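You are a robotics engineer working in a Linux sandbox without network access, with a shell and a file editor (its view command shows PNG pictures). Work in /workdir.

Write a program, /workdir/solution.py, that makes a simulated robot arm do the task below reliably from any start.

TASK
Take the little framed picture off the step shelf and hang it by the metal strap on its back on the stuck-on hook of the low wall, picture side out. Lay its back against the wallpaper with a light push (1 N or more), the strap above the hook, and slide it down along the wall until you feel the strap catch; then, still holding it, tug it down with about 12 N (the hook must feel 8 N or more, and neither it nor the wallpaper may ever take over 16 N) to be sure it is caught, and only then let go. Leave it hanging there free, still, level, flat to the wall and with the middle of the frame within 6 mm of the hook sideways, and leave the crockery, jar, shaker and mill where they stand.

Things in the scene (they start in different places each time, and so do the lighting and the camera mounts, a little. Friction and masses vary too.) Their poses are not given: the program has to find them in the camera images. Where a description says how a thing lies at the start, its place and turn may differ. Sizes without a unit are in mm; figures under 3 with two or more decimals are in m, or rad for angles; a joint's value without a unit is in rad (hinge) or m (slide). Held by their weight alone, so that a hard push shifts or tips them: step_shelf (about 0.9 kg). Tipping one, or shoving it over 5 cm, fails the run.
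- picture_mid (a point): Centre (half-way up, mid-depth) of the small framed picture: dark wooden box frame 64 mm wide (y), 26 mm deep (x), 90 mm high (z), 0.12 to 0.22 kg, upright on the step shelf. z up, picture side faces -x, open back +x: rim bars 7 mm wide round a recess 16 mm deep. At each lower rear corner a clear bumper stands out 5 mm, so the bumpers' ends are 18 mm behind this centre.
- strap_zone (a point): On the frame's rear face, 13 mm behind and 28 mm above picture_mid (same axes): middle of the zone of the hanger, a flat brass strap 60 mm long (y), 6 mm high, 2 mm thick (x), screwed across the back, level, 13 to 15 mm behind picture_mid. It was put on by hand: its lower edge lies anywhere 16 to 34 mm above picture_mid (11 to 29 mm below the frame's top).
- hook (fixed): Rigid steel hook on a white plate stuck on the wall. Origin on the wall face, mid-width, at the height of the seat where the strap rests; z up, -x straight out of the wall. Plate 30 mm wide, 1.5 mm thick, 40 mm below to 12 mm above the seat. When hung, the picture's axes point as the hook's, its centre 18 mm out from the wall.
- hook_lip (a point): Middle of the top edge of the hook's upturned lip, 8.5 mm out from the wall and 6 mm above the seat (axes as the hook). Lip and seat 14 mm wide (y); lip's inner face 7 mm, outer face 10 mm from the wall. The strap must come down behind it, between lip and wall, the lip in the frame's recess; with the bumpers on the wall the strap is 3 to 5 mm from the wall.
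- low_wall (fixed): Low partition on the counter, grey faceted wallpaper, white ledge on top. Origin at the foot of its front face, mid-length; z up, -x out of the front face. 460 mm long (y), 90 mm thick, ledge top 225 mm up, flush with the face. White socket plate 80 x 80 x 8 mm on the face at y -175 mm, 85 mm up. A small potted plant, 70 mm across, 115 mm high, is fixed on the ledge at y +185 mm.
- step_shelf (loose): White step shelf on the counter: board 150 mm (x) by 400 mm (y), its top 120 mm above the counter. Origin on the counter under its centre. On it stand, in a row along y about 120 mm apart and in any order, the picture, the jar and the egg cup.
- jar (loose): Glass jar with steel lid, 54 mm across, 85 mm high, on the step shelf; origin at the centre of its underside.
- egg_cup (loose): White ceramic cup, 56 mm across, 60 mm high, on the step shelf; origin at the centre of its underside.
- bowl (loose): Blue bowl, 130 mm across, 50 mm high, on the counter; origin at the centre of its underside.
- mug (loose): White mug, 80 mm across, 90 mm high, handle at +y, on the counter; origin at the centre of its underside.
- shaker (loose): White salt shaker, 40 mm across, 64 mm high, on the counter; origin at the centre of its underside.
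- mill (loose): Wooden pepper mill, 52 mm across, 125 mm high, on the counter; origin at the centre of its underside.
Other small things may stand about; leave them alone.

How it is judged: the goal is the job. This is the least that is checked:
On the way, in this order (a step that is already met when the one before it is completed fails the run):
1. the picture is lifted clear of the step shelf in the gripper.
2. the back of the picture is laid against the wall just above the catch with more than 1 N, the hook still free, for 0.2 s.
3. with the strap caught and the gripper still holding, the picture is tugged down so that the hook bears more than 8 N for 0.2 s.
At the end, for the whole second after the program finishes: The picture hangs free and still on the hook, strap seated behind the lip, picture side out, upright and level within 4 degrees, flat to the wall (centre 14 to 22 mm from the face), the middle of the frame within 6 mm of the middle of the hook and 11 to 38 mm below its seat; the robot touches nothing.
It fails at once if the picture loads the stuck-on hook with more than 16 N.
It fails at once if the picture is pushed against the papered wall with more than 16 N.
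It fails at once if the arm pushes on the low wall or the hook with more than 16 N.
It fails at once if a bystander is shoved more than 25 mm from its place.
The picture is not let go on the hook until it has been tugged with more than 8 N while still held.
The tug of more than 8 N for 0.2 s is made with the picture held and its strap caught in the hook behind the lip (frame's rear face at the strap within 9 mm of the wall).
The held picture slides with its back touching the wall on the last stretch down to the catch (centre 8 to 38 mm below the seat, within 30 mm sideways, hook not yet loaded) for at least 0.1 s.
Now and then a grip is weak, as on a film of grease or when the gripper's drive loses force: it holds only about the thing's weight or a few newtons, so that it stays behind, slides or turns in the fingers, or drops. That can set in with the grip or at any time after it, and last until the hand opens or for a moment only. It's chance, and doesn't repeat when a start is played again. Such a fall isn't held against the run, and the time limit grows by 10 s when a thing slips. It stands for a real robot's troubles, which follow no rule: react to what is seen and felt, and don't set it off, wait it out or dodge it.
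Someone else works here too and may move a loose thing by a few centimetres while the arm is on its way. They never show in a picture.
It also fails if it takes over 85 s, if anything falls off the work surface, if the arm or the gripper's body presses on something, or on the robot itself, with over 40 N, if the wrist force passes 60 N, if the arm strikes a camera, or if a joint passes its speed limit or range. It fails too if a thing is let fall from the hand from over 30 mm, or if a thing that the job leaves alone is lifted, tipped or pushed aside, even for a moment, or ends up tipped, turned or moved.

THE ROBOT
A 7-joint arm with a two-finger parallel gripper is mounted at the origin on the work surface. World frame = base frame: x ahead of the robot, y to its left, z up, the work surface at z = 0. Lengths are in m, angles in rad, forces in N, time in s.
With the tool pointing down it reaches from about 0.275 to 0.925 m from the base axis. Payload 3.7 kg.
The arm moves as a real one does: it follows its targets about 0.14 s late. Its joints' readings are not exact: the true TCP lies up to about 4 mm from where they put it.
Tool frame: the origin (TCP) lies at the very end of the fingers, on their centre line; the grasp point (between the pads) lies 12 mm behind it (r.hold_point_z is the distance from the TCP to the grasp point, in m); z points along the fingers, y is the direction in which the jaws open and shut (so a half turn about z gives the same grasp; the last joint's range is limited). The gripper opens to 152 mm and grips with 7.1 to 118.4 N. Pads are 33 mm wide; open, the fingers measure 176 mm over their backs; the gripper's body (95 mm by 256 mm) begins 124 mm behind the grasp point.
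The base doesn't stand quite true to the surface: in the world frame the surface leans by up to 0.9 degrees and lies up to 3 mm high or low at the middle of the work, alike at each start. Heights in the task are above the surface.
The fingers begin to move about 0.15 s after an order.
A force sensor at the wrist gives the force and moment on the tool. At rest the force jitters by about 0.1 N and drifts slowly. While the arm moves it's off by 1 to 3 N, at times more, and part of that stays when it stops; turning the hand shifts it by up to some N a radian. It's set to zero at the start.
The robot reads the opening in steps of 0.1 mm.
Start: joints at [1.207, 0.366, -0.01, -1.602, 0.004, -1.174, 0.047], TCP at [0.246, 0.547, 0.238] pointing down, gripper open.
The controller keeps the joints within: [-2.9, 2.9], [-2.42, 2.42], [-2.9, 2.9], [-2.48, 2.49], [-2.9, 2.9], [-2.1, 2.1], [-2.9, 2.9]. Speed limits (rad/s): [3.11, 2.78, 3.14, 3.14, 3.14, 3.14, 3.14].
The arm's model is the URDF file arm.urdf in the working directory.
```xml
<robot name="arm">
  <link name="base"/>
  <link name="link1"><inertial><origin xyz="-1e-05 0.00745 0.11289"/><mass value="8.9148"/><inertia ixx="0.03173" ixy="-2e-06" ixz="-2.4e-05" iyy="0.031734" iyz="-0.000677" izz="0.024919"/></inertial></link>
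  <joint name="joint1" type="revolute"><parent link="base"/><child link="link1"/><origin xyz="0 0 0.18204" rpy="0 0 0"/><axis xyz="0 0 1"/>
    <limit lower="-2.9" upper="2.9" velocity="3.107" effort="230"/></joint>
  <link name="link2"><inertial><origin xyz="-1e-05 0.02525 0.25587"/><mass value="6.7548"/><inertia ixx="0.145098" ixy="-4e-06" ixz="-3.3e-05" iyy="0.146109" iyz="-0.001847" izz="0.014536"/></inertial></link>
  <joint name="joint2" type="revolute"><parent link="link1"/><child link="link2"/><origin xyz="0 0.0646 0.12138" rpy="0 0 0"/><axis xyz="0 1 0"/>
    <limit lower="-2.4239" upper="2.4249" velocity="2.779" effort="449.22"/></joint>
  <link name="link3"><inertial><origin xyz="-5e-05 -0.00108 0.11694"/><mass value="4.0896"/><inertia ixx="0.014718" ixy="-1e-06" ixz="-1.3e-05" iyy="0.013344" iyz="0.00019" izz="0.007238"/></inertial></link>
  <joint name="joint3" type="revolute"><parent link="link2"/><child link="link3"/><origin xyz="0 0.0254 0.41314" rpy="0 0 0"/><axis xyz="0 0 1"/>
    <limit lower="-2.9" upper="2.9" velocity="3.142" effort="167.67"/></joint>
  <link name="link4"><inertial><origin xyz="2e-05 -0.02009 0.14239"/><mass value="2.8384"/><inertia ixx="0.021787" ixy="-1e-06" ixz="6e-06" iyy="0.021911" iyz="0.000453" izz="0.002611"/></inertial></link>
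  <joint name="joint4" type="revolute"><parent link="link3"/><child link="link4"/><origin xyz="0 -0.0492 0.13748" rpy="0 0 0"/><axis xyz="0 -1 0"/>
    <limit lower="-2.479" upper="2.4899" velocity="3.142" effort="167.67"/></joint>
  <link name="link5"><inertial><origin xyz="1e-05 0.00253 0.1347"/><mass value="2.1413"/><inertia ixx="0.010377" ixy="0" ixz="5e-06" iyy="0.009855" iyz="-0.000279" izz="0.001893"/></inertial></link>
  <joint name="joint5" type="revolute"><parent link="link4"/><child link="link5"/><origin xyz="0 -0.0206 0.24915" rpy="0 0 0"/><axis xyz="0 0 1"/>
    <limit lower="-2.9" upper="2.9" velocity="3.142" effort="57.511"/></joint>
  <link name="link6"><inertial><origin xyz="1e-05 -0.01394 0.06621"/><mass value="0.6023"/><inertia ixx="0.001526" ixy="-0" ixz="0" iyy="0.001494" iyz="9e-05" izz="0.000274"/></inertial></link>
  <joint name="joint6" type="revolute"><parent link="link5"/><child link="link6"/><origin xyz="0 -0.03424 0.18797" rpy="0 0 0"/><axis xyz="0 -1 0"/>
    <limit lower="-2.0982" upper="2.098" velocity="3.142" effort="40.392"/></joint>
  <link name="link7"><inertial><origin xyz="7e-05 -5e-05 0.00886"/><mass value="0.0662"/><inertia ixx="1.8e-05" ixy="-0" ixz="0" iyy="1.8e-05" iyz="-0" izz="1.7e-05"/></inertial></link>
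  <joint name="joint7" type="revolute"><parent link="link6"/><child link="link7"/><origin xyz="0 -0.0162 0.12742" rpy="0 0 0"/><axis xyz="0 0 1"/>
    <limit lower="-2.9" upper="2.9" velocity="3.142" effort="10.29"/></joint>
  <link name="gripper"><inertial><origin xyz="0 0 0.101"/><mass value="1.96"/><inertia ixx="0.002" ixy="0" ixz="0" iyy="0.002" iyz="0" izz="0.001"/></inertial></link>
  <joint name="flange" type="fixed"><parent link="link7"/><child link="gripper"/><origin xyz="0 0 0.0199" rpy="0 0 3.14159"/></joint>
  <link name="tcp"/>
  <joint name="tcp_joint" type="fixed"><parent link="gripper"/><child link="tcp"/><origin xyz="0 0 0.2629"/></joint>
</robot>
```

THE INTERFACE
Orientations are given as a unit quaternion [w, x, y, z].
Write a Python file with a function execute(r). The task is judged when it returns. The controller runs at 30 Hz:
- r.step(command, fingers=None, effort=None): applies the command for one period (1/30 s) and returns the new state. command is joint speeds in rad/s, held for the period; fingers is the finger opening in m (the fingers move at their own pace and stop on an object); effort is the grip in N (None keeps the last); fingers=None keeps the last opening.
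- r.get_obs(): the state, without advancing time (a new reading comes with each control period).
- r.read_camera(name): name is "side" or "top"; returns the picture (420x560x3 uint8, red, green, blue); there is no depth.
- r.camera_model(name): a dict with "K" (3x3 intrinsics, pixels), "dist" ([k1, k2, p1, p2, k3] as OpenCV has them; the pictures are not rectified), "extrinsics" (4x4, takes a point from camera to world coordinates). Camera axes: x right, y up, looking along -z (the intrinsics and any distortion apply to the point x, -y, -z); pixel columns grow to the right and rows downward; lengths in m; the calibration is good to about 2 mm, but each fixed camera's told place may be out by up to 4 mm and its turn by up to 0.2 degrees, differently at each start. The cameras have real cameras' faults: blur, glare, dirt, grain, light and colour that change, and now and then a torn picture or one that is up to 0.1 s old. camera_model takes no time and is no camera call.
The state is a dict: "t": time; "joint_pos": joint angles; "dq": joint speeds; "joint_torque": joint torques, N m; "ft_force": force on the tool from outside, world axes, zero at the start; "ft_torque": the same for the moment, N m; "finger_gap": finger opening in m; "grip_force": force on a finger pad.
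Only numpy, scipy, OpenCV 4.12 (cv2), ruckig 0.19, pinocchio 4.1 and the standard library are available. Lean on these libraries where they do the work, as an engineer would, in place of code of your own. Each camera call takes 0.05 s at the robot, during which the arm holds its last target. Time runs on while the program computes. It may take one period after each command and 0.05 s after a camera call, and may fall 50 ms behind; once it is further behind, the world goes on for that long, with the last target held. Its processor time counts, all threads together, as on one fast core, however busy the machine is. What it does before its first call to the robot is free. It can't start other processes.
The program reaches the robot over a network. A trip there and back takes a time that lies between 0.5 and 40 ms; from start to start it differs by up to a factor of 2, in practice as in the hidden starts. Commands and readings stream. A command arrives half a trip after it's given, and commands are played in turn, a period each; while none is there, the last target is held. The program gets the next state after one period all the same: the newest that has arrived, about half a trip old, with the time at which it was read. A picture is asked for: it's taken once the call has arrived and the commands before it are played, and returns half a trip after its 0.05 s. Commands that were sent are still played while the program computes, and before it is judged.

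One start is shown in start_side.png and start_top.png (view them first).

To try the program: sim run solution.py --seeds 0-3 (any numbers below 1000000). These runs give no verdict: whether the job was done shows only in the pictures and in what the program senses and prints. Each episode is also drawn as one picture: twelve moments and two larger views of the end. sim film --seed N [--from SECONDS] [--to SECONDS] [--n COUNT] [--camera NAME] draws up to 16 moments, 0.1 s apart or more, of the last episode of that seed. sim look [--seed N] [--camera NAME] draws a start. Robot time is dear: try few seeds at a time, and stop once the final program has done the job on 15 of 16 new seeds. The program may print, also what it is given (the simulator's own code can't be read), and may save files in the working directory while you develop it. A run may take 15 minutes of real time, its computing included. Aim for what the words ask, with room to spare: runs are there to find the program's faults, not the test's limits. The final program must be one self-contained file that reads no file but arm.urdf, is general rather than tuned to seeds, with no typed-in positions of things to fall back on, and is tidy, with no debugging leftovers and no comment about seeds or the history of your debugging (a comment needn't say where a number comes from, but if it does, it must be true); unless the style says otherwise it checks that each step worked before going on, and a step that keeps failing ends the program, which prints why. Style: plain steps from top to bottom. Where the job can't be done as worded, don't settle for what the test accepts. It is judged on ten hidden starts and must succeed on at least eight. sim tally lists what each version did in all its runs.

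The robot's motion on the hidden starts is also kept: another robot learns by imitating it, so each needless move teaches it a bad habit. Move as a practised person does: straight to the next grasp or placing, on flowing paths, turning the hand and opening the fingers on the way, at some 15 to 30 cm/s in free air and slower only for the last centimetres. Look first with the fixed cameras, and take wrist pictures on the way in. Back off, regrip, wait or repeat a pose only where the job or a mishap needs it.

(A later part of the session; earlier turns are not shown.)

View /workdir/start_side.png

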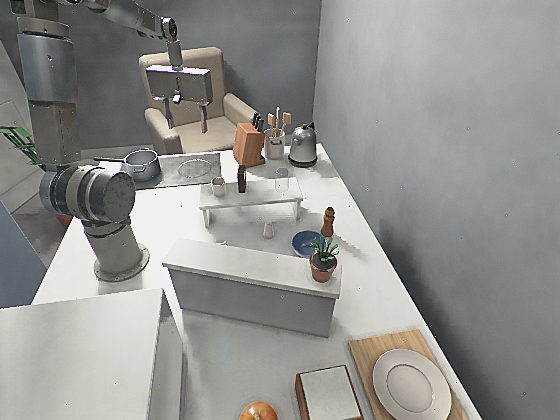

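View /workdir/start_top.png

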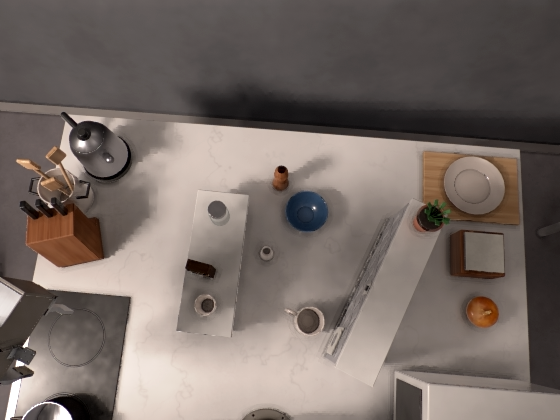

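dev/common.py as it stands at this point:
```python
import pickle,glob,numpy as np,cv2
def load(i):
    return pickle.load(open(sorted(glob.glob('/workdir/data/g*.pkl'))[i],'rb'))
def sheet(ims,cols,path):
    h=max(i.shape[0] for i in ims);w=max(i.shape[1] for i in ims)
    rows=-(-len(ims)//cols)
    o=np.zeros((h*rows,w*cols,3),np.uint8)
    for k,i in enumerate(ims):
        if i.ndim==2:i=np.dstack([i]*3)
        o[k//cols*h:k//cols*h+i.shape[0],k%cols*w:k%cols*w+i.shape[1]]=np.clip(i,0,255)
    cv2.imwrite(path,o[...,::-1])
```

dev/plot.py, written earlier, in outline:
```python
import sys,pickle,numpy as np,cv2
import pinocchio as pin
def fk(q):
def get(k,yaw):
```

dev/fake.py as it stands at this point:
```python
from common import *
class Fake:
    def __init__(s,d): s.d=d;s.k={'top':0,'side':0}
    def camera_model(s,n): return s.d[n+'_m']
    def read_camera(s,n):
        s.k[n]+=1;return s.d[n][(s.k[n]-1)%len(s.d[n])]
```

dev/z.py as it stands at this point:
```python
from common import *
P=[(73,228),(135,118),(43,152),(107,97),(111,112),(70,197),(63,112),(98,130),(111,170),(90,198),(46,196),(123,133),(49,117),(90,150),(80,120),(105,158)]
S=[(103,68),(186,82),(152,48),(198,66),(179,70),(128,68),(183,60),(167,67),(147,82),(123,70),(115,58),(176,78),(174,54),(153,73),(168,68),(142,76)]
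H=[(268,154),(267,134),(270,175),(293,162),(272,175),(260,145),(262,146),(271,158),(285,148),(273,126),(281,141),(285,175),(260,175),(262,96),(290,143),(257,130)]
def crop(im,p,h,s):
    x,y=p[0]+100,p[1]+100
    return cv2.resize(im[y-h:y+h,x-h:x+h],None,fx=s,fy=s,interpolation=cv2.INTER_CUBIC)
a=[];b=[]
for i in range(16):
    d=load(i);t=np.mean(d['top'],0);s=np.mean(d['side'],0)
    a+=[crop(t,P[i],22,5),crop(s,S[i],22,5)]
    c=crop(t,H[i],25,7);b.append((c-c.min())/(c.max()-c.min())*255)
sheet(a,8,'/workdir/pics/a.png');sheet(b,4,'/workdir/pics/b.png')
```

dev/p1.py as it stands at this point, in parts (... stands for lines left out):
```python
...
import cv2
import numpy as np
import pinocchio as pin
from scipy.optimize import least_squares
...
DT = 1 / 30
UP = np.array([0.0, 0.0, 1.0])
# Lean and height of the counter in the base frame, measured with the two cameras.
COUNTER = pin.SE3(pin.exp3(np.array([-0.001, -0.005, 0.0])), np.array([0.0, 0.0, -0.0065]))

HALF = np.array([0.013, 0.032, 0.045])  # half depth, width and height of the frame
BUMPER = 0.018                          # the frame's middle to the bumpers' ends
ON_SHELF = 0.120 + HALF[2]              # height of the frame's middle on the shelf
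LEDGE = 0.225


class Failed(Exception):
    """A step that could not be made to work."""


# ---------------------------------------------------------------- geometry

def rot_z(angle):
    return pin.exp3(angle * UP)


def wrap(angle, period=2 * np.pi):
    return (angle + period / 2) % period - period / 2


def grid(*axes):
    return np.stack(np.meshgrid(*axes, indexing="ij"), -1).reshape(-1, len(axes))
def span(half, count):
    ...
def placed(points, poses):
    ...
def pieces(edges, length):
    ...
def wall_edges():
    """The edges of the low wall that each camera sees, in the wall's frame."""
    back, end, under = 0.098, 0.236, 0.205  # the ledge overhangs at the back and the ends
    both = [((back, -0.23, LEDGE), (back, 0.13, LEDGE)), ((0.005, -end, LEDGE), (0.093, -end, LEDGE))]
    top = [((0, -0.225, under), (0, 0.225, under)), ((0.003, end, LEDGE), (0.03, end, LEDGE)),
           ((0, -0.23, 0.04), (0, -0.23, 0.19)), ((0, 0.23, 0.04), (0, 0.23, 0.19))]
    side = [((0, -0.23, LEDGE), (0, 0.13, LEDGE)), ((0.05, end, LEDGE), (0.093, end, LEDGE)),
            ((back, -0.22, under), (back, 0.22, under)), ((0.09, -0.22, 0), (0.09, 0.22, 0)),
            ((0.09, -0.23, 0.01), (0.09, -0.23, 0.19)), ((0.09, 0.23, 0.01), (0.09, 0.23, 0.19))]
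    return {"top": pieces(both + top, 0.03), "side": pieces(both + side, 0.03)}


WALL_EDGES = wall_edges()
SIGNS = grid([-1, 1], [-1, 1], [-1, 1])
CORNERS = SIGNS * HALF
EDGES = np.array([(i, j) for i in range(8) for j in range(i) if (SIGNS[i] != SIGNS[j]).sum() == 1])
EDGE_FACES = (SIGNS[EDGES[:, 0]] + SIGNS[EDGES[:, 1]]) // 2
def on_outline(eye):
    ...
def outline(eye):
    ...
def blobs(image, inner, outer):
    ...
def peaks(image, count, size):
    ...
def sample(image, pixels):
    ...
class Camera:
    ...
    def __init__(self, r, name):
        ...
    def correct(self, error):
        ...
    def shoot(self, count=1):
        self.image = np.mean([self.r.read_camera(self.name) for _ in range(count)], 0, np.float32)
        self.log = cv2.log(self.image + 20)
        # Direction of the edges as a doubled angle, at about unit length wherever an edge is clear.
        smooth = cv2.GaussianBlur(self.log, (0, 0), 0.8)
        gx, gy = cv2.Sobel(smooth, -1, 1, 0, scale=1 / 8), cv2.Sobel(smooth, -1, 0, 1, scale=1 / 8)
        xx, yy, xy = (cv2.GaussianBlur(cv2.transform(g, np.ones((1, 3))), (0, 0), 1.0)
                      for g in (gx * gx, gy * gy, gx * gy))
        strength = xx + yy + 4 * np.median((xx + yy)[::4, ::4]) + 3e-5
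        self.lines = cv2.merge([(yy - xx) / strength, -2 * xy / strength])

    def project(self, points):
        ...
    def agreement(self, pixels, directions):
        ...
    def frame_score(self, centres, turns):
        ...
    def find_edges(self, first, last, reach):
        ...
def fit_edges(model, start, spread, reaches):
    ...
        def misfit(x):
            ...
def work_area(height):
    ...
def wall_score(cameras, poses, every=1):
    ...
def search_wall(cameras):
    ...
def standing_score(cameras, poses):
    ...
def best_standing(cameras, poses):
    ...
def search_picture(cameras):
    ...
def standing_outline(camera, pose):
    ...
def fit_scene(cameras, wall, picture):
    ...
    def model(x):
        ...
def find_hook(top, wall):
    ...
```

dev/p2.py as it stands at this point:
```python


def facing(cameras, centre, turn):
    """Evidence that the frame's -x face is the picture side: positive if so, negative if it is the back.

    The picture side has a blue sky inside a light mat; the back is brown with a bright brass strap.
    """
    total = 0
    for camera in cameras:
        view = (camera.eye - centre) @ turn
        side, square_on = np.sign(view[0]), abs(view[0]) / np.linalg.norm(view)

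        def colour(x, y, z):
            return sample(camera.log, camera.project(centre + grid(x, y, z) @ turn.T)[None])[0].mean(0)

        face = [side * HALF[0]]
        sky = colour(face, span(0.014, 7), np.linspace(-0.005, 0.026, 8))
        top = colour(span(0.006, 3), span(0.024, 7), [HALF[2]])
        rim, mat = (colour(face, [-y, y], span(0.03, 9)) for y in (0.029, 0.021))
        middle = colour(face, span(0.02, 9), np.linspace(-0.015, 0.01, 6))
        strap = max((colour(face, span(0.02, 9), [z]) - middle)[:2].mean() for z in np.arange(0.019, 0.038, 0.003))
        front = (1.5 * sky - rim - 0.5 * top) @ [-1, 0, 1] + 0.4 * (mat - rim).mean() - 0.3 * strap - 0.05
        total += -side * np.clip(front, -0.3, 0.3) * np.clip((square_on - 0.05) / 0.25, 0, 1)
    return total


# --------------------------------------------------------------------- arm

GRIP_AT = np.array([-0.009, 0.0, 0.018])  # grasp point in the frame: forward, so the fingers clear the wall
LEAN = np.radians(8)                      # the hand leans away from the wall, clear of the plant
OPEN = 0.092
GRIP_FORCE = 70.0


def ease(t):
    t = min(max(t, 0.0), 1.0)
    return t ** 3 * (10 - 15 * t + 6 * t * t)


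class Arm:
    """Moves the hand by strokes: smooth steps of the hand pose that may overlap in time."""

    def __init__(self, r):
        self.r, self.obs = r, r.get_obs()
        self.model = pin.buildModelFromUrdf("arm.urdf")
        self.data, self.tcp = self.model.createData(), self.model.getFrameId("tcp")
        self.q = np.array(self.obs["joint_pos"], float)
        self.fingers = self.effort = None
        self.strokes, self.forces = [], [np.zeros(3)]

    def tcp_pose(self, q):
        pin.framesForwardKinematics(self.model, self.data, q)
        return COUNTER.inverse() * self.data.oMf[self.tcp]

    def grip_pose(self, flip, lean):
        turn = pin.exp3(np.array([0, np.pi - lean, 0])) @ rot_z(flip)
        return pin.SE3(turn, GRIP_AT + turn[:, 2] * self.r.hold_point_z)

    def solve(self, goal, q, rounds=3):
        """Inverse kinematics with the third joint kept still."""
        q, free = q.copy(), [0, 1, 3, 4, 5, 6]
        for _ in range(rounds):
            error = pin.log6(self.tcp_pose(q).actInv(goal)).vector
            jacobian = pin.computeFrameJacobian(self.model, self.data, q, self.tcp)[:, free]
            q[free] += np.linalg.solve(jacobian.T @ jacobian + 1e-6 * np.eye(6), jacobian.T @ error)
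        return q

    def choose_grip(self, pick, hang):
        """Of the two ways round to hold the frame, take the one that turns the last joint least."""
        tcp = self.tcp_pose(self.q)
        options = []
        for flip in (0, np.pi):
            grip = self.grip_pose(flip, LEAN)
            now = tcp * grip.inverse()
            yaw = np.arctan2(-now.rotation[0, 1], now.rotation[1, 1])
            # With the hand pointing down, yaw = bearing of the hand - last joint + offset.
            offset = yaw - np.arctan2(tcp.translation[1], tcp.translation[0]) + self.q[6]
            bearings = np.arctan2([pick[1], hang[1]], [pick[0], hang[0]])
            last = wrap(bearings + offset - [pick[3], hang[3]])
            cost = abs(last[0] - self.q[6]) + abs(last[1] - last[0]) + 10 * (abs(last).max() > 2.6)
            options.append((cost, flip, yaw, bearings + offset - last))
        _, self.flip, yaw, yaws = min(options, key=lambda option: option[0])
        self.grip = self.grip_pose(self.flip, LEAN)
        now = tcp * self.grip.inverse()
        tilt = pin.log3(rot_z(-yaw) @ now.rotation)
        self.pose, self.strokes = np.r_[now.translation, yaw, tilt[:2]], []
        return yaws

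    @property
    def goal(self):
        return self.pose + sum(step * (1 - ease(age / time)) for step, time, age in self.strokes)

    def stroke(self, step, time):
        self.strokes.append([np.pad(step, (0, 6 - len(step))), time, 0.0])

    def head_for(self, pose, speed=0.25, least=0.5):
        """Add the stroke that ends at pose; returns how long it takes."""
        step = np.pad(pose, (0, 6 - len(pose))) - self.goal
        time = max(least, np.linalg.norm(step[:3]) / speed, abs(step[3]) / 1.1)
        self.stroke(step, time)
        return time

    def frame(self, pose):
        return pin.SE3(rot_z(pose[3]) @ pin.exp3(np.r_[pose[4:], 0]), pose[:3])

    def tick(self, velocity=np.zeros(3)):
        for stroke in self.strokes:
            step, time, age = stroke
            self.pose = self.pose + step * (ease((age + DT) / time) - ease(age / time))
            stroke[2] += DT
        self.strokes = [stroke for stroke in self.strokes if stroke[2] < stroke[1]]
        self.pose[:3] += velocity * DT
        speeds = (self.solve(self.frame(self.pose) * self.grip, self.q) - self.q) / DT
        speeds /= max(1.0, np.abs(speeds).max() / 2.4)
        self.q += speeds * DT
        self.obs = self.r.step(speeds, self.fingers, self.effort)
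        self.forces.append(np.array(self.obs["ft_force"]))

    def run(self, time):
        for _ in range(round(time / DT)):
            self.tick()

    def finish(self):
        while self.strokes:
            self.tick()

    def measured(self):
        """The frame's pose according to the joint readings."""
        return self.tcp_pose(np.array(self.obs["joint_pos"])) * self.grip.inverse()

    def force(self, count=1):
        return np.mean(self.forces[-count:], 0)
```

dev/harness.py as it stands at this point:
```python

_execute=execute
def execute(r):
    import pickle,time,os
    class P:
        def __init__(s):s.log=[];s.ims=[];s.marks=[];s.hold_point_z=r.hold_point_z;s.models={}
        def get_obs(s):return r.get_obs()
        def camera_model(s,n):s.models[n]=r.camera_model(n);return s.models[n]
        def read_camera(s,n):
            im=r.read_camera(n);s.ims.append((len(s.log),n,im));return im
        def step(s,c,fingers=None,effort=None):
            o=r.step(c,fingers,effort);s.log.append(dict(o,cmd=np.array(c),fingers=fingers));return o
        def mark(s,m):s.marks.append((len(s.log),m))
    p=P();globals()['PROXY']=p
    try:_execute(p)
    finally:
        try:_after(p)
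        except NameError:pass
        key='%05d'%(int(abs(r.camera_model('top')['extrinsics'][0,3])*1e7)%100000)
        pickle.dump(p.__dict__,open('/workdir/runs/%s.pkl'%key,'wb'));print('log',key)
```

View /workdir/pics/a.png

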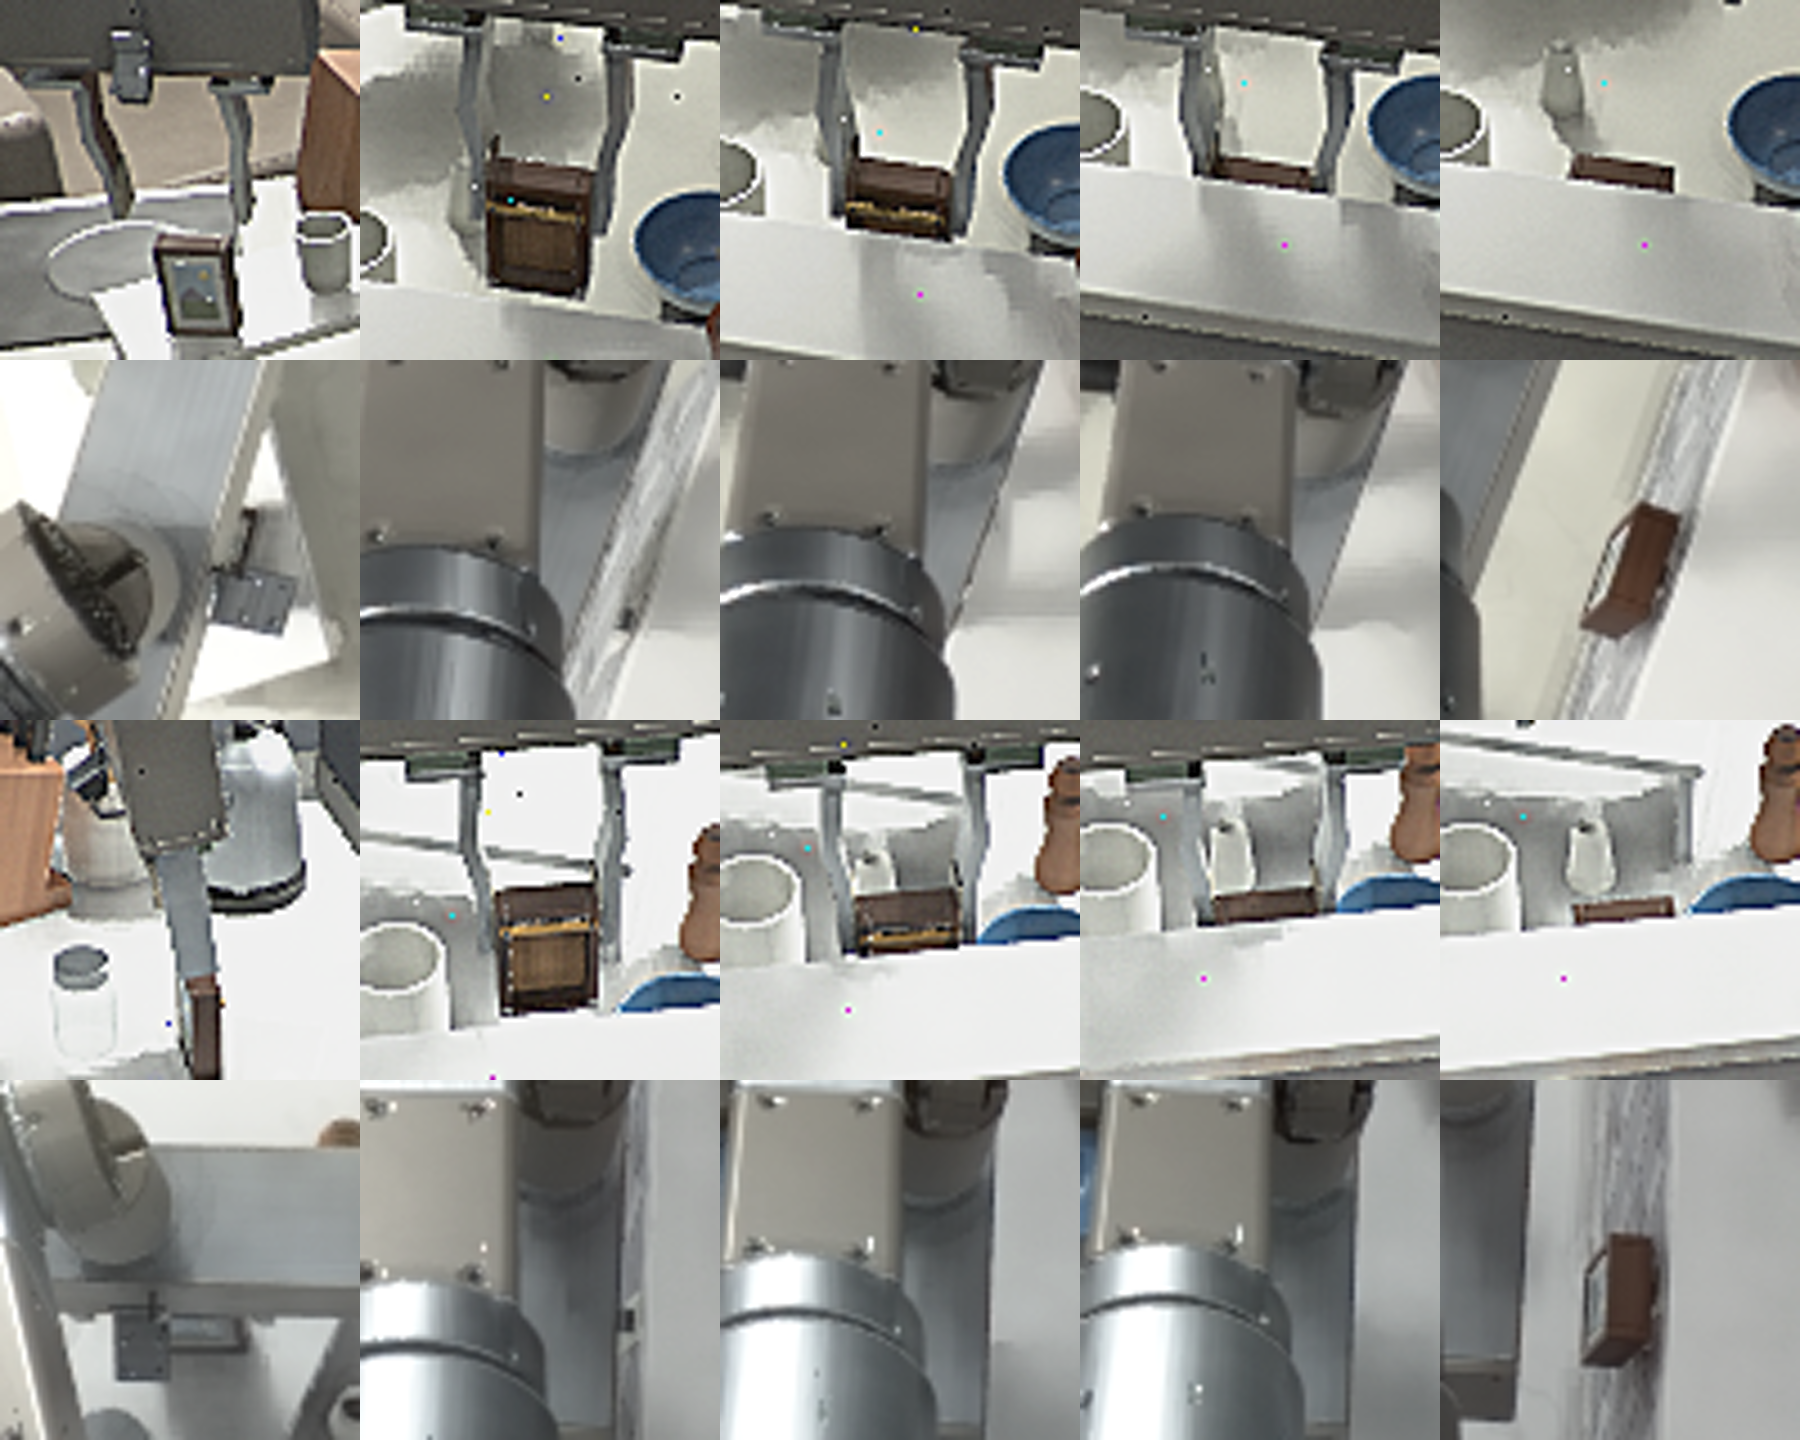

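```bash
cd /workdir/dev; cat p1.py p2.py > p12.py; cat > v2.py <<'E'
from common import *
from plot import get,fk
from p12 import *
import sys,os
os.chdir('/workdir')
np.set_printoptions(precision=2,suppress=True,linewidth=170)
ims=[]
for k in sys.argv[1:]:
  L,d=get(k,0)
  class R:
    hold_point_z=L['hold_point_z']
    camera_model=lambda s,n:L['models'][n]
    def __init__(s):s.q={n:[(i,im) for i,m,im in L['ims'] if m==n] for n in('top','side')}
    def read_camera(s,n):s.i,im=s.q[n].pop(0);return im
    get_obs=lambda s:L['log'][0]
  r=R();C=[Camera(r,n) for n in('top','side')];arm=Arm(r)
  for c in C:c.shoot(3)
  w,ws=search_wall(C);p,ps=search_picture(C);w,p=fit_scene(C,w,p);h,hs=find_hook(C[0],w);print(k,'hook',h*1e3)
  W=pin.SE3(rot_z(w[2]),w*[1,1,0])
  for c in C:c.shoot()
  for c in C:c.shoot()
  tcp=arm.tcp_pose(L['log'][r.i-1]['joint_pos'])
  T=max([tcp*arm.grip_pose(f,LEAN).inverse() for f in(0,np.pi)],key=lambda T:T.rotation[2,2])
  print('  hand in wall',(W.inverse()*T).translation*1e3,np.degrees(pin.log3((W.inverse()*T).rotation)))
  def pose(T,x):return T*pin.SE3(pin.exp3(np.array([0,x[3],0])),x[:3])
  def draw(c,P,A,B):
    u,v=c.project(P.translation).astype(int);s=9
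    im=cv2.resize(c.image[v-25:v+25,u-25:u+25],None,fx=s,fy=s,interpolation=cv2.INTER_CUBIC).clip(0,255).astype(np.uint8)
    for a,b in zip(*[((c.project(X@P.rotation.T+P.translation)-[u-25,v-25]+.5)*s).astype(int) for X in(A,B)]):cv2.line(im,a,b,(0,255,0))
    ims.append(im)
  c=C[1];O=outline(T.inverse().act(c.eye))
  x=fit_edges(lambda x:[(c,*[X@pose(T,x).rotation.T+pose(T,x).translation for X in O])],np.zeros(4),np.array([.002,.004,.005,.1]),(3,2,1.5));print('  in hand',x*1e3,np.degrees(x[3]))
  P=pose(T,x);draw(c,P,*O)
  z=np.arange(.008,.044,.001);G=grid([.015],span(.022,15),z);s=sample(c.image,c.project(G@P.rotation.T+P.translation)[None])[0].reshape(15,-1,3).mean(0);print('  strap mid',z[(s@[1,1,-1]).argmax()])
  for _ in range(2):
    for c in C:c.shoot()
  print('  caught',(W.inverse()*arm.tcp_pose(L['log'][r.i-1]['joint_pos'])*tcp.inverse()*P).translation*1e3)
  for c in C:c.shoot()
  T=W*pin.SE3(np.eye(3),h+[-.018,0,-.022]);O=[outline(T.inverse().act(C[0].eye)),pieces([((-.013,-.028,.045),(-.013,.028,.045))],.016)]
  x=fit_edges(lambda x:[(c,*[X@pose(T,x).rotation.T+pose(T,x).translation for X in o]) for c,o in zip(C,O)],np.zeros(4),np.array([.003,.01,.02,.01]),(4,2,1.5))
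  print('  final',(W.inverse()*pose(T,x)).translation*1e3)
  for c,o in zip(C,O):draw(c,pose(T,x),*o)
sheet(ims,3,'/workdir/pics/a.png')
E
python v2.py 40728 89260
```

View /workdir/pics/a.png

```text
40728 hook [ -0.    33.82 193.73]
  hand in wall [-58.04  34.3  234.9 ] [ 0.13 -0.02  0.06]
  in hand [ 0.1   0.5  -4.14 15.81] 0.9058189023837315
  strap mid 0.02900000000000002
  caught [-17.53  35.11 169.61]
  final [-18.56  33.69 168.88]
89260 hook [ -0.    -7.25 188.69]
  hand in wall [-59.48  -6.8  230.45] [0.2  0.04 0.11]
  in hand [-0.09 -1.33 -4.06 20.9 ] 1.197722206270507
  strap mid 0.03400000000000002
  caught [-15.64  -7.61 180.58]
  final [-19.19  -8.23 164.17]
```

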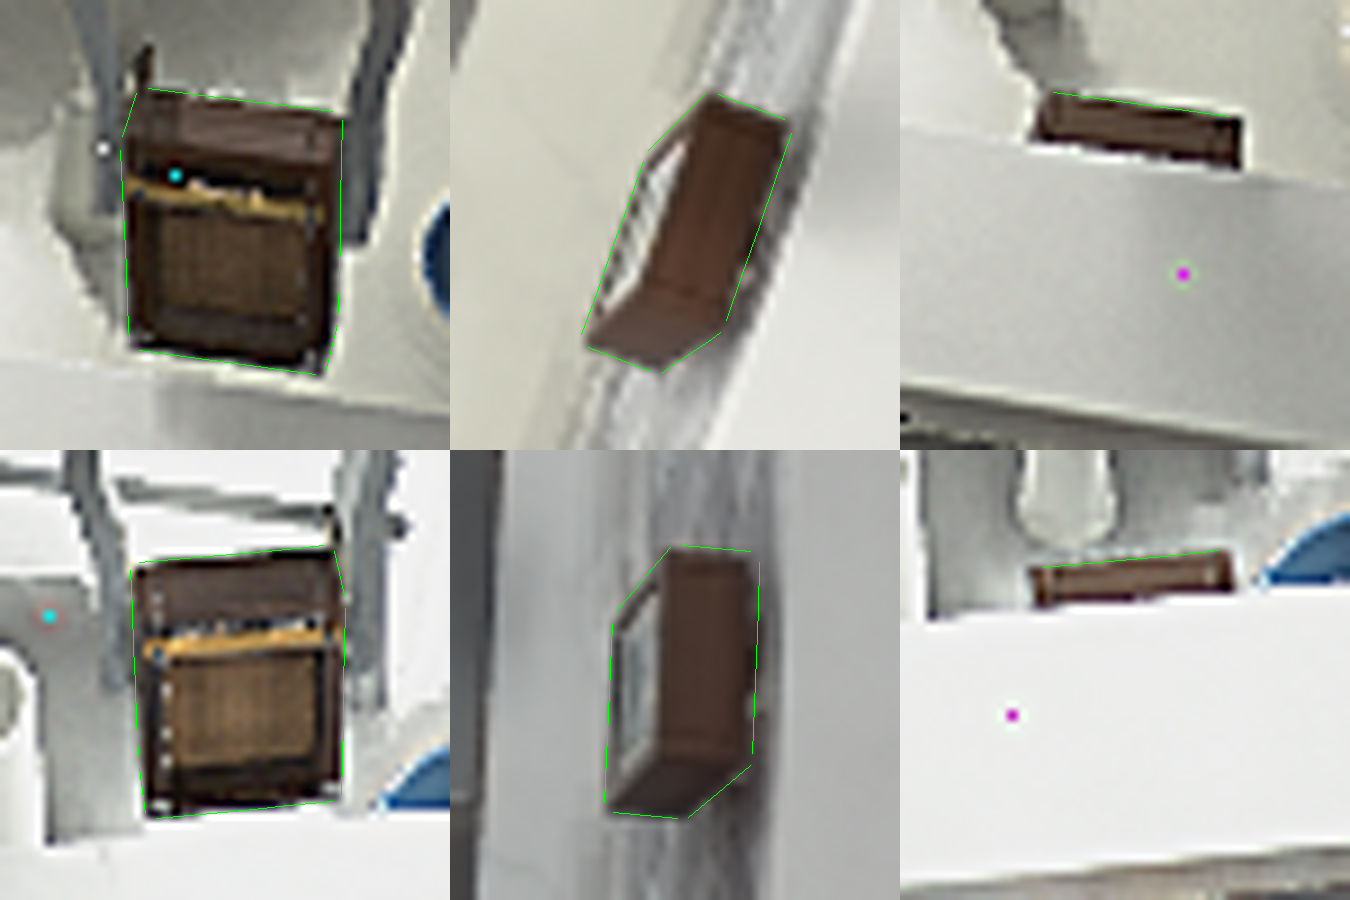

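```bash
cd /workdir/dev; cat > t6.py <<'E'
from plot import *
np.set_printoptions(precision=2,suppress=True,linewidth=170)
import p12,os
os.chdir('/workdir')
L,d=get('40728',-1.971)
class R:
    hold_point_z=.012
    get_obs=lambda s:L['log'][450]
arm=p12.Arm(R())
for x,y,yaw in[(.42,-.24,-1.95),(.42,-.24,-1.7),(.52,-.23,-1.97),(.56,-.23,-1.7),(.67,-.22,-1.95),(.55,-.32,-1.7)]:
    q=arm.solve(pin.SE3(p12.rot_z(yaw),np.array([x,y,.18]))*arm.grip_pose(np.pi,np.radians(6)),arm.q,15)
    J=pin.computeFrameJacobian(M,D,q,F,pin.LOCAL_WORLD_ALIGNED);fr=[0,1,3,4,5,6];Ji=np.linalg.inv(J[:,fr])
    print(q,'\n swivel10',-Ji@J[:,2]*10,'down5',-Ji[:,2]*5,'in5',Ji[:,:3]@p12.rot_z(yaw)[:,0]*5)
s=(d['t']>12.6)&(d['t']<16)
print(np.c_[d['t'][s],d['m'][s,1]/.31,(d['p'][s,0]-d['p'][s,0][0])*1e3][::3].T)
E
python t6.py
cat > t7.py <<'E'
from fake import *
import p12
from p12 import *
np.set_printoptions(precision=1,suppress=True,linewidth=170)
S=[]
for i in range(16):
  r=Fake(load(i));C=[Camera(r,n) for n in('top','side')]
  for c in C:c.shoot(3)
  S.append((C,search_wall(C)[0],search_picture(C)[0]))
  for n in('top','side'):
    f=np.array(r.d[n],np.float32).mean(3);g=np.array([cv2.Sobel(x,-1,1,0) for x in f]);e=np.abs(g-np.median(g,0)).mean(2)
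    for k in range(len(f)):
      if np.percentile(e[k],90)>2.5*np.median(e)+1:print('odd',i,n,k,np.nonzero(e[k]>2.5*np.median(e)+1)[0][[0,-1]])
base=p12.WALL_EDGES['top']
for name in(.205,.21,.215,.22,.225,'none'):
  A,B=[x.copy() for x in base];m=(A[:,2]==.205)
  if name=='none':A,B=A[~m],B[~m]
  else:A[m,2]=B[m,2]=name
  p12.WALL_EDGES['top']=(A,B);H=[]
  for C,w,p in S:
    w,p=fit_scene(C,w,p);H.append(find_hook(C[0],w)[0]*1e3)
  H=np.array(H);print(name,H[:,2],H[:,2].mean().round(1),H[:,2].std().round(1))
E
python t7.py
```

```text
[-0.34  0.22 -0.01 -1.98 -0.13 -0.94  1.67] 
 swivel10 [-8.51 -1.79 -1.94 -2.68 -0.12  2.83] down5 [-0.04  5.67 -6.57 -1.04 12.15  1.83] in5 [-10.52   0.29   0.39  -0.06   1.   -10.44]
[-0.35  0.2  -0.01 -2.01 -0.13 -0.91  1.42] 
 swivel10 [-8.63 -1.78 -1.92 -2.54 -0.11  2.67] down5 [-0.04  5.78 -6.66 -1.14 12.35  1.9 ] in5 [-10.53   2.33   3.08   0.38   0.35 -10.78]
[-0.27  0.36 -0.01 -1.77 -0.12 -1.02  1.76] 
 swivel10 [-7.61 -1.85 -2.11 -4.15 -0.11  3.97] down5 [-0.02  4.84 -6.16 -0.74 10.92  1.49] in5 [-8.76 -0.56 -0.87 -0.17  1.21 -8.59]
[-0.25  0.4  -0.01 -1.71 -0.12 -1.01  1.5 ] 
 swivel10 [-7.37 -1.86 -2.16 -4.65 -0.09  4.25] down5 [-0.01  4.62 -6.1  -0.74 10.65  1.46] in5 [-8.4   1.41  2.22  0.2   0.07 -8.54]
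[-0.2   0.59 -0.01 -1.4  -0.11 -1.17  1.79] 
 swivel10 [-6.11 -1.91 -2.32 -6.01 -0.    4.65] down5 [ 0.    3.62 -6.12 -0.4   9.69  1.13] in5 [-6.96 -1.13 -2.   -0.18  1.58 -6.78]
[-0.4   0.44 -0.01 -1.65 -0.11 -1.02  1.35] 
 swivel10 [-7.12 -1.87 -2.21 -5.07 -0.06  4.46] down5 [-0.01  4.42 -6.06 -0.67 10.41  1.36] in5 [-7.84  2.53  4.12  0.39 -0.78 -8.14]
[[12.62 12.72 12.82 12.92 13.02 13.12 13.22 13.32 13.42 13.52 13.62 13.72 13.82 13.92 14.02 14.12 14.22 14.32 14.42 14.52 14.62 14.72 14.82 14.92 15.02 15.12 15.22
  15.32 15.42 15.52 15.62 15.72 15.82 15.92]
 [ 0.43  0.43  1.22  3.28  5.24  5.9   5.9   5.89  5.88  5.9   5.88  5.9   5.88  5.89  5.9   5.5   4.36  3.73  3.23  2.69  2.41  1.96  1.75  1.72  1.66  4.86  4.97
   4.66  4.35  4.04  3.68  4.64  5.74  5.78]
 [ 0.    0.39  0.74  0.95  1.09  1.14  1.14  1.15  1.15  1.15  1.14  1.14  1.14  1.14  1.15  1.13  1.08  1.05  1.01  1.    0.97  0.92  0.89  0.87  0.86  1.1   1.1
   1.09  1.06  1.03  1.    1.05  1.13  1.13]]
odd 7 top 1 [172 269]
0.205 [193.9 193.1 186.6 196.1 195.6 192.4 197.1 187.3 192.4 198.1 181.7 184.6 195.6 192.3 193.8 199.5] 192.5 4.9
0.21 [195.2 193.4 189.3 198.3 198.  195.2 198.8 189.6 194.9 198.3 200.9 185.1 203.7 194.5 196.3 188.8] 195.0 4.7
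0.215 [196.6 183.1 191.8 200.3 200.1 197.5 200.4 192.3 197.1 197.7 198.9 191.4 196.6 196.2 198.2 195.3] 195.9 4.3
0.22 [198.5 177.5 193.5 201.3 202.1 199.4 201.9 194.5 195.6 197.5 200.8 202.9 201.3 197.7 199.2 197.5] 197.6 5.8
0.225 [199.1 170.6 194.8 201.9 204.  200.8 203.1 196.2 191.6 197.5 209.6 205.4 204.6 198.9 200.  198.6] 198.5 8.4
none [187.9 167.6 188.3 198.  197.2 193.6 202.5 189.5 193.7 197.5 203.2 197.1 203.5 193.1 194.5 200.4] 194.2 8.4
```

```bash
cd /workdir; python - <<'E'
s=open('dev/p1.py').read()
s=s.replace('back, end, under = 0.098, 0.236, 0.205  #','back, end = 0.098, 0.236  #')
s=s.replace('((0, -0.225, under), (0, 0.225, under))','((0, -0.225, 0.213), (0, 0.225, 0.213))').replace('((back, -0.22, under), (back, 0.22, under))','((back, -0.22, 0.205), (back, 0.22, 0.205))')
s=s.replace('''        self.image = np.mean([self.r.read_camera(self.name) for _ in range(count)], 0, np.float32)
''','''        """Take a picture; the median of three is proof against a torn or stale one."""
        self.image = np.median([self.r.read_camera(self.name) for _ in range(count)], 0).astype(np.float32)
''')
open('dev/p1.py','w').write(s)
s=open('dev/p2.py').read()
s=s[:s.index('# --------------------------------------------------------------------- arm')]
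open('dev/p2.py','w').write(s.rstrip()+'\n')
E
cat > dev/p3.py <<'E'


def survey(cameras):
    """Find the wall, the hook and the picture. Returns the hook's frame and the picture's pose."""
    for _ in range(4):
        for camera in cameras:
            camera.correct(np.zeros(6))
            camera.shoot(3)
        (wall, wall_match), (picture, picture_match) = search_wall(cameras), search_picture(cameras)
        if wall_match < 0.45 or picture_match < 0.52:
            continue
        wall, picture = fit_scene(cameras, wall, picture)
        hook, contrast = find_hook(cameras[0], wall)
        if contrast > 1.5:
            return pin.SE3(rot_z(wall[2]), placed(hook[None], wall)[0]), face_front(cameras, picture)
    raise Failed("cannot make out the wall, the hook and the picture in the cameras")


def face_front(cameras, picture):
    """The full pose of the picture on the shelf, turned so that its -x face is the picture side."""
    centre = picture * [1, 1, 0] + ON_SHELF * UP
    return np.r_[centre, picture[2] + np.pi * (facing(cameras, centre, rot_z(picture[2])) < 0)]


def has_moved(side, picture):
    """Whether the side camera's picture fits some other place nearby clearly better."""
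    here = picture[[0, 1, 3]]
    near = grid(span(0.002, 3), span(0.003, 3), span(0.05, 3))
    around = grid(span(0.06, 25), span(0.06, 13), span(0.5, 5))
    stay = standing_score([side], here + near).max()
    found, match = best_standing([side], here + around)
    return stay < 0.4 or (match > stay + 0.08 and np.linalg.norm(found[:2] - here[:2]) > 0.005), stay, match, found-here


def see_in_hand(side, held):
    """Where the frame really is, given where it should be: (x, y, z, pitch) off, and how well that matches."""
    def frame(off):
        turn = pin.exp3(np.array([0, off[3], 0]))
        return held * pin.SE3(turn, off[:3] + PAD_AT - turn @ PAD_AT)

    tries = grid([0], span(0.008, 7), np.arange(-0.045, 0.011, 0.0025), span(0.6, 13))
    turns = np.array([pin.exp3(np.array([0, pitch, 0])) for pitch in span(0.6, 13)])
    turns = np.tile(turns, (len(tries) // 13, 1, 1))
    centres = (tries[:, :3] + PAD_AT - turns @ PAD_AT) @ held.rotation.T + held.translation
    score = side.frame_score(centres, held.rotation @ turns) - 0.15 * np.abs(tries[:, 3])
    rough = tries[score.argmax()]
    edges = outline(frame(rough).actInv(side.eye))

    def model(off):
        pose = frame(off)
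        return [(side, *(p @ pose.rotation.T + pose.translation for p in edges))]

    off = fit_edges(model, rough, np.array([0.001, 0.004, 0.005, 0.1]), (2, 1.5))
    return frame(off), off, score.max()


def strap_height(side, frame):
    """Height of the strap's lower edge above the frame's middle: the yellowest line across the back."""
    heights = np.arange(0.019, 0.0375, 0.001)
    points = grid([0.015], span(0.022, 15), heights) @ frame.rotation.T + frame.translation
    yellow = sample(side.image, side.project(points).reshape(15, -1, 2)) @ [1, 1, -1.5]
    return heights[np.median(yellow, 0).argmax()] - 0.003


# --------------------------------------------------------------------- arm

def ease(t):
    t = min(max(t, 0.0), 1.0)
    return t ** 3 * (10 - 15 * t + 6 * t * t)


class Arm:
    """Moves the hand by strokes: smooth steps of the hand pose, which may overlap in time.

    The pose has seven numbers: x, y, z, yaw, roll, pitch and the third joint's angle (the elbow's swivel).
    """

    def __init__(self, r):
        self.r, self.obs = r, r.get_obs()
        self.model = pin.buildModelFromUrdf("arm.urdf")
        self.data, self.tcp = self.model.createData(), self.model.getFrameId("tcp")
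        self.q = np.array(self.obs["joint_pos"], float)
        self.home = self.tcp_pose(self.q).translation
        self.fingers, self.strokes, self.wrenches = None, [], [np.zeros(6)]

    def tcp_pose(self, q):
        pin.framesForwardKinematics(self.model, self.data, q)
        return COUNTER.inverse() * self.data.oMf[self.tcp]

    def choose_grip(self, pick, hook):
        """Of the two ways round to hold the frame, take the one that turns the last joint least.

        Returns the yaws, unwrapped to suit that joint's range, at the pick and at the hook.
        """
        tcp, options = self.tcp_pose(self.q), []
        bearings = np.array([np.arctan2(p[1], p[0]) for p in (tcp.translation, pick, hook.translation)])
        for flip in (0, np.pi):
            turn = pin.exp3(np.array([0, np.pi - LEAN, 0])) @ rot_z(flip)
            grip = pin.SE3(turn, GRIP_AT + turn[:, 2] * self.r.hold_point_z)
            now = tcp * grip.inverse()
            # With the hand pointing down, yaw = bearing of the hand - last joint + a constant.
            zero = yaw_of(now) + self.q[6] + bearings[1:] - bearings[0]
            last = wrap(zero - [pick[3], yaw_of(hook)])
            cost = abs(last[0] - self.q[6]) + abs(last[1] - last[0]) + 10 * (np.abs(last).max() > 2.6)
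            options.append((cost, grip, now, zero - last))
        _, self.grip, now, yaws = min(options, key=lambda option: option[0])
        tilt = pin.log3(rot_z(-yaw_of(now)) @ now.rotation)
        self.pose, self.strokes = np.r_[now.translation, yaw_of(now), tilt[:2], self.q[2]], []
        return yaws

    def goal(self):
        return self.pose + sum(step * (1 - ease(age / time)) for step, time, age in self.strokes)

    def stroke(self, step, time):
        self.strokes.append([np.pad(step, (0, 7 - len(step))), time, 0.0])

    def head_for(self, pose, speed=0.22, least=0.6):
        """Add the stroke that ends upright at (x, y, z, yaw); returns how long it takes."""
        step = np.r_[pose, 0, 0] - self.goal()[:6]
        time = max(least, np.linalg.norm(step[:3]) / speed, abs(step[3]) / 1.1)
        self.stroke(step, time)
        return time

    def tick(self, velocity=np.zeros(3), swivel=0.0):
        """Play one control period of the strokes, with a velocity added to them."""
        for stroke in self.strokes:
            step, time, age = stroke
            self.pose += step * (ease((age + DT) / time) - ease(age / time))
            stroke[2] += DT
        self.strokes = [stroke for stroke in self.strokes if stroke[2] < stroke[1]]
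        self.pose += np.r_[velocity, 0, 0, 0, swivel] * DT
        goal = pin.SE3(rot_z(self.pose[3]) @ pin.exp3(np.r_[self.pose[4:6], 0]), self.pose[:3]) * self.grip
        q, free = self.q.copy(), [0, 1, 3, 4, 5, 6]
        q[2] = self.pose[6]
        for _ in range(3):
            error = pin.log6(self.tcp_pose(q).actInv(goal)).vector
            jacobian = pin.computeFrameJacobian(self.model, self.data, q, self.tcp)[:, free]
            q[free] += np.linalg.solve(jacobian.T @ jacobian + 1e-6 * np.eye(6), jacobian.T @ error)
        if np.any(q < self.model.lowerPositionLimit + 0.02) or np.any(q > self.model.upperPositionLimit - 0.02):
            raise Failed("the path leaves the arm's range")
        speeds = (q - self.q) / DT
        speeds /= max(1.0, np.abs(speeds).max() / 2.4)
        self.q += speeds * DT
        self.obs = self.r.step(speeds, self.fingers, GRIP_FORCE)
        self.wrenches.append(np.r_[self.obs["ft_force"], self.obs["ft_torque"]])

    def run(self, time=None, until=lambda: False):
        """Play for a time, or to the end of the strokes. Returns True if stopped early by until()."""
        if time is None:
            time = max([length - age for _, length, age in self.strokes], default=0) + DT
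        for _ in range(round(time / DT)):
            self.tick()
            if until():
                return True
        return False

    def held(self):
        """The frame's pose according to the joint readings."""
        return self.tcp_pose(np.array(self.obs["joint_pos"])) * self.grip.inverse()

    def wrench(self, count=1, ago=0):
        return np.median(self.wrenches[-count - ago:len(self.wrenches) - ago], 0)

    def is_empty(self):
        return self.obs["finger_gap"] < 2 * HALF[1] - 0.006

    def open(self):
        self.fingers = OPEN
        if not self.run(1.5, lambda: self.obs["finger_gap"] > OPEN - 0.012):
            raise Failed("the fingers do not open")


# ------------------------------------------------------------------- steps

def reach(arm, side, picture):
    """Bring the open fingers down round the picture. Returns False if it is no longer there."""
    arm.fingers = OPEN
    time = arm.head_for(picture + [0, 0, HOVER, 0], least=1.1)
    arm.run(time - 0.35)
    side.shoot()
    m = has_moved(side, picture); print('moved?', m)
    if m[0]:
        arm.run()
        return False
    arm.stroke(-HOVER * UP, 1.1)
    arm.run(0.3)
    free = arm.wrench(5)
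    if arm.run(until=lambda: (arm.wrench() - free)[2] > 10):
        arm.strokes = []
        arm.head_for(picture + [0, 0, HOVER, 0])
        arm.run()
        return False
    return True


def grasp(arm):
    """Close gently on the frame's sides. Returns whether it is between the fingers."""
    for gap in np.arange(OPEN - 0.008, 2 * HALF[1] - 0.004, -0.002):
        arm.fingers = gap
        arm.tick()
    arm.fingers = SHUT
    arm.run(0.6, lambda: arm.obs["grip_force"] > 0.8 * GRIP_FORCE)
    return abs(arm.obs["finger_gap"] - 2 * HALF[1]) < 0.003


def carry(arm, lift, before_wall):
    """Lift the picture and take it to the front of the hook. Returns False if it leaves the fingers."""
    arm.stroke(lift * UP, 1.1)
    if arm.run(0.5, arm.is_empty):
        return False
    time = arm.head_for(np.r_[before_wall[:2], arm.goal()[2], before_wall[3]], speed=0.2, least=1.2)
    if arm.run(time - 1.0, arm.is_empty):
        return False
    arm.head_for(before_wall, least=1.0)
    return not arm.run(until=arm.is_empty)


def hang(arm, hook, start):
    """Lay the picture on the wall, slide it down to the catch and tug. Returns what went wrong, if anything."""
    inward, along = hook.rotation[:, 0], hook.rotation[:, 1]
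    free = arm.wrench(3)
    # The joints stick when they stop or reverse, and then the wall push jumps. A slight, steady swivel
    # of the elbow keeps them all creeping one way, which leaves the hand softly sprung.
    swivel = -np.sign(np.cross(hook.translation, inward)[2]) * SWIVEL

    def push():
        return (arm.wrench() - free)[3:] @ along / BUMPER_LEVER

    creep = TOUCH_SPEED * inward - SLIDE_SPEED * UP
    arm.stroke(np.r_[start - arm.pose[:3] - creep * 0.9, 0, 0, 0, swivel * 5 * 0.9], 0.9)
    for count in range(round(4.0 / DT)):
        arm.tick(creep, swivel * SLIDE_SPEED * 1000)
        if count * DT > 0.8 and push() > 1.0:
            break
    else:
        return "the wall was not felt"
    print('touch', hook.actInv(arm.held().translation))
    top = arm.held().translation
    coming, history = 0.0, []
    sliding = None
    while True:
        if sliding is None or (arm.wrench() - sliding)[2] < 1.5:
            sliding = arm.wrench(9, 4)
        load = (arm.wrench() - sliding)[2]
        speed = SLIDE_SPEED
        if load > 2:
            speed = np.clip((TUG - load - STIFFNESS * coming) / STIFFNESS / 0.1, 0, SLIDE_SPEED)
        coming += speed * DT - coming * DT / LAG
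        press = 0 if load > 2 else np.clip(0.0005 * (PUSH - push()), -0.002, 0.003)
        arm.tick(press * inward - speed * UP, swivel * speed * 1000)
        history.append(load)
        if len(history) > 15 and min(history[-15:]) > 9:
            print('tug', np.round(history[-22:], 1), hook.actInv(arm.held().translation), (arm.wrench()-free)[:3]@hook.rotation)
            return None
        if top[2] - arm.held().translation[2] > 0.045 or len(history) > 400:
            return "no catch"


def execute(r):
    np.set_printoptions(precision=4, suppress=True, linewidth=200)
    arm = Arm(r)
    top, side = cameras = Camera(r, "top"), Camera(r, "side")
    hook, picture = survey(cameras)
    picture[3], hang_yaw = arm.choose_grip(picture, hook)
    print('hook', hook.translation, yaw_of(hook), 'picture', picture)
    if not reach(arm, side, picture):
        return print('moved')
    if not grasp(arm):
        return print('no grasp')
    if not carry(arm, 0.11, np.r_[hook.act(np.array([-BUMPER - 0.045, 0, 0.04])), hang_yaw]):
        return print('lost')
    arm.run(0.1)
    side.shoot(3)
    arm.tick()
    held = arm.held()
    seen, off, match = see_in_hand(side, held)
    strap = strap_height(side, seen)
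    print('in hand', off * [1e3, 1e3, 1e3, 57.3], match, facing([side], seen.translation, seen.rotation), strap)
    start = hook.act(np.array([-BUMPER - 0.009, 0, 0.029 - strap])) - (seen.translation - held.translation)
    print(hang(arm, hook, start))
    arm.open()
    arm.stroke(hook.rotation @ [-0.1, 0, 0.09], 1.0)
    arm.run(1.1)
    side.shoot(); top.shoot()
E
python - <<'E'
s=open('/workdir/dev/p1.py').read()
s=s.replace('''LEDGE = 0.225
''','''LEDGE = 0.225

GRIP_AT = np.array([-0.009, 0.0, 0.012])  # grasp point in the frame: forward, so the fingers clear the wall
PAD_AT = np.array([-0.003, 0.0, 0.022])   # middle of the pads' hold, about which a slipping frame turns
BUMPER_LEVER = 0.305                      # wrist sensor to the bumpers
LEAN = np.radians(6)                      # the hand leans away from the wall, clear of the plant
OPEN, SHUT, GRIP_FORCE = 0.094, 0.04, 100.0
HOVER = 0.075                             # the fingertips pass 30 mm above the frame
TOUCH_SPEED, SLIDE_SPEED = 0.006, 0.005
SWIVEL = 0.0018
PUSH, TUG = 3.0, 11.5
STIFFNESS, LAG = 7000.0, 0.22             # of the arm pressing down: N/m, and s from command to reading
''').replace('''def wrap(''','''def yaw_of(pose):
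    return np.arctan2(-pose.rotation[0, 1], pose.rotation[1, 1])


def wrap(''')
open('/workdir/dev/p1.py','w').write(s)
s=open('/workdir/dev/harness.py').read()
s=s.replace("    try:_execute(p)","""    def wrapf(n,f):
        def g(*a,**k):
            p.mark(n);return f(*a,**k)
        return g
    for n in('reach','grasp','carry','hang','lay_on_wall','slide_and_tug','unhook','set_on_ledge','let_go','look_again'):
        if n in globals():globals()[n]=wrapf(n,globals()[n])
    try:_execute(p)""").replace("        key=","""        g=np.array([o['grip_force'] for o in p.log]);gap=np.array([o['finger_gap'] for o in p.log]);t=np.array([o['t'] for o in p.log])
        w=(g<.7*GRIP_FORCE)&(abs(gap-.064)<.002)&(np.array([o['fingers'] or 1 for o in p.log])<.05)
        if w.sum()>1:print('WEAK',t[w][[0,-1]],w.sum(),np.median(g[w]))
        key=""").replace("%100000)\n","%100000)+'_%d'%(time.time()%1000)\n")
open('/workdir/dev/harness.py','w').write(s)
E
cat dev/p1.py dev/p2.py dev/p3.py dev/harness.py > dev/run.py; sim run dev/run.py --seeds 1-4
```

```text
seed 1: ran (15.16 s, 0.14 s of it while the program computed)
  peaks (forces smoothed over 0.04 s; joint_speed as a share of its limit): {'wrist_N': 10.41, 'joint_speed': 0.48}
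  printed:
    hook [ 0.5602 -0.2463  0.1822] -1.7039792501754845 picture [ 0.6318  0.1139  0.165  -0.0567]
    moved? (np.False_, np.float32(0.72842944), np.float32(0.78008586), array([ 0.   , -0.012,  0.   ]))
    in hand [-0.3373 -0.073  -3.4354  1.5561] 0.8691795468330383 0.3 0.031000000000000017
    touch [-0.0192  0.0006 -0.0035]
    tug [ 0.   0.2  0.   0.5  5.3  6.4  7.8  9.2  9.9 10.1 10.6 10.6 10.8 10.7 10.6 10.7 10.7 10.6 10.7 10.6 10.7 10.7] [-0.0191  0.0006 -0.0146] [-3.8344 -1.2663 11.711 ]
    None
    log 89260_982
seed 2: ran (21.75 s, 0.16 s of it while the program computed)
  peaks (forces smoothed over 0.04 s; joint_speed as a share of its limit): {'wrist_N': 5.24, 'joint_speed': 0.51}
  printed:
    hook [ 0.4447 -0.2402  0.1909] -1.942806442134253 picture [ 0.5615  0.3615  0.165  -0.9041]
    moved? (np.False_, np.float32(0.6619231), np.float32(0.6931635), array([0.005, 0.   , 0.19 ]))
    in hand [ -0.0704   0.3245 -15.8672  16.7828] 0.7592016625404358 0.3 0.02500000000000001
    touch [-0.013   0.0002  0.0142]
    no catch
    log 85865_987
seed 3: ran (4.48 s, 0.18 s of it while the program computed)
  peaks (forces smoothed over 0.04 s; joint_speed as a share of its limit): {'wrist_N': 2.06, 'joint_speed': 0.32}
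  printed:
    hook [ 0.4233 -0.2318  0.1994] -1.8077360344311892 picture [ 0.6195  0.2016  0.165  -1.52  ]
    moved? (np.True_, np.float32(0.733105), np.float32(0.8488515), array([-0.008, -0.05 , -0.25 ]))
    moved
    log 18419_974
seed 4: ran (21.23 s, 0.17 s of it while the program computed)
  peaks (forces smoothed over 0.04 s; joint_speed as a share of its limit): {'wrist_N': 8.43, 'joint_speed': 0.58}
  printed:
    hook [ 0.5268 -0.3132  0.1996] -1.9494559212294058 picture [0.6753 0.2106 0.165  1.5342]
    moved? (np.False_, np.float32(0.6906497), np.float32(0.70387596), array([-0.003, -0.006, -0.06 ]))
    in hand [ -0.2299  -5.1626 -26.6208  15.5939] 0.718596773147583 0.13773071877658366 0.034000000000000016
    touch [-0.0237  0.0049  0.0241]
    no catch
    log 95503_987
seed 1 drawn, picture: /workdir/pics/film_22_1.png
seed 2 drawn, picture: /workdir/pics/film_22_2.png
seed 3 drawn, picture: /workdir/pics/film_22_3.png
seed 4 drawn, picture: /workdir/pics/film_22_4.png
4 run
```

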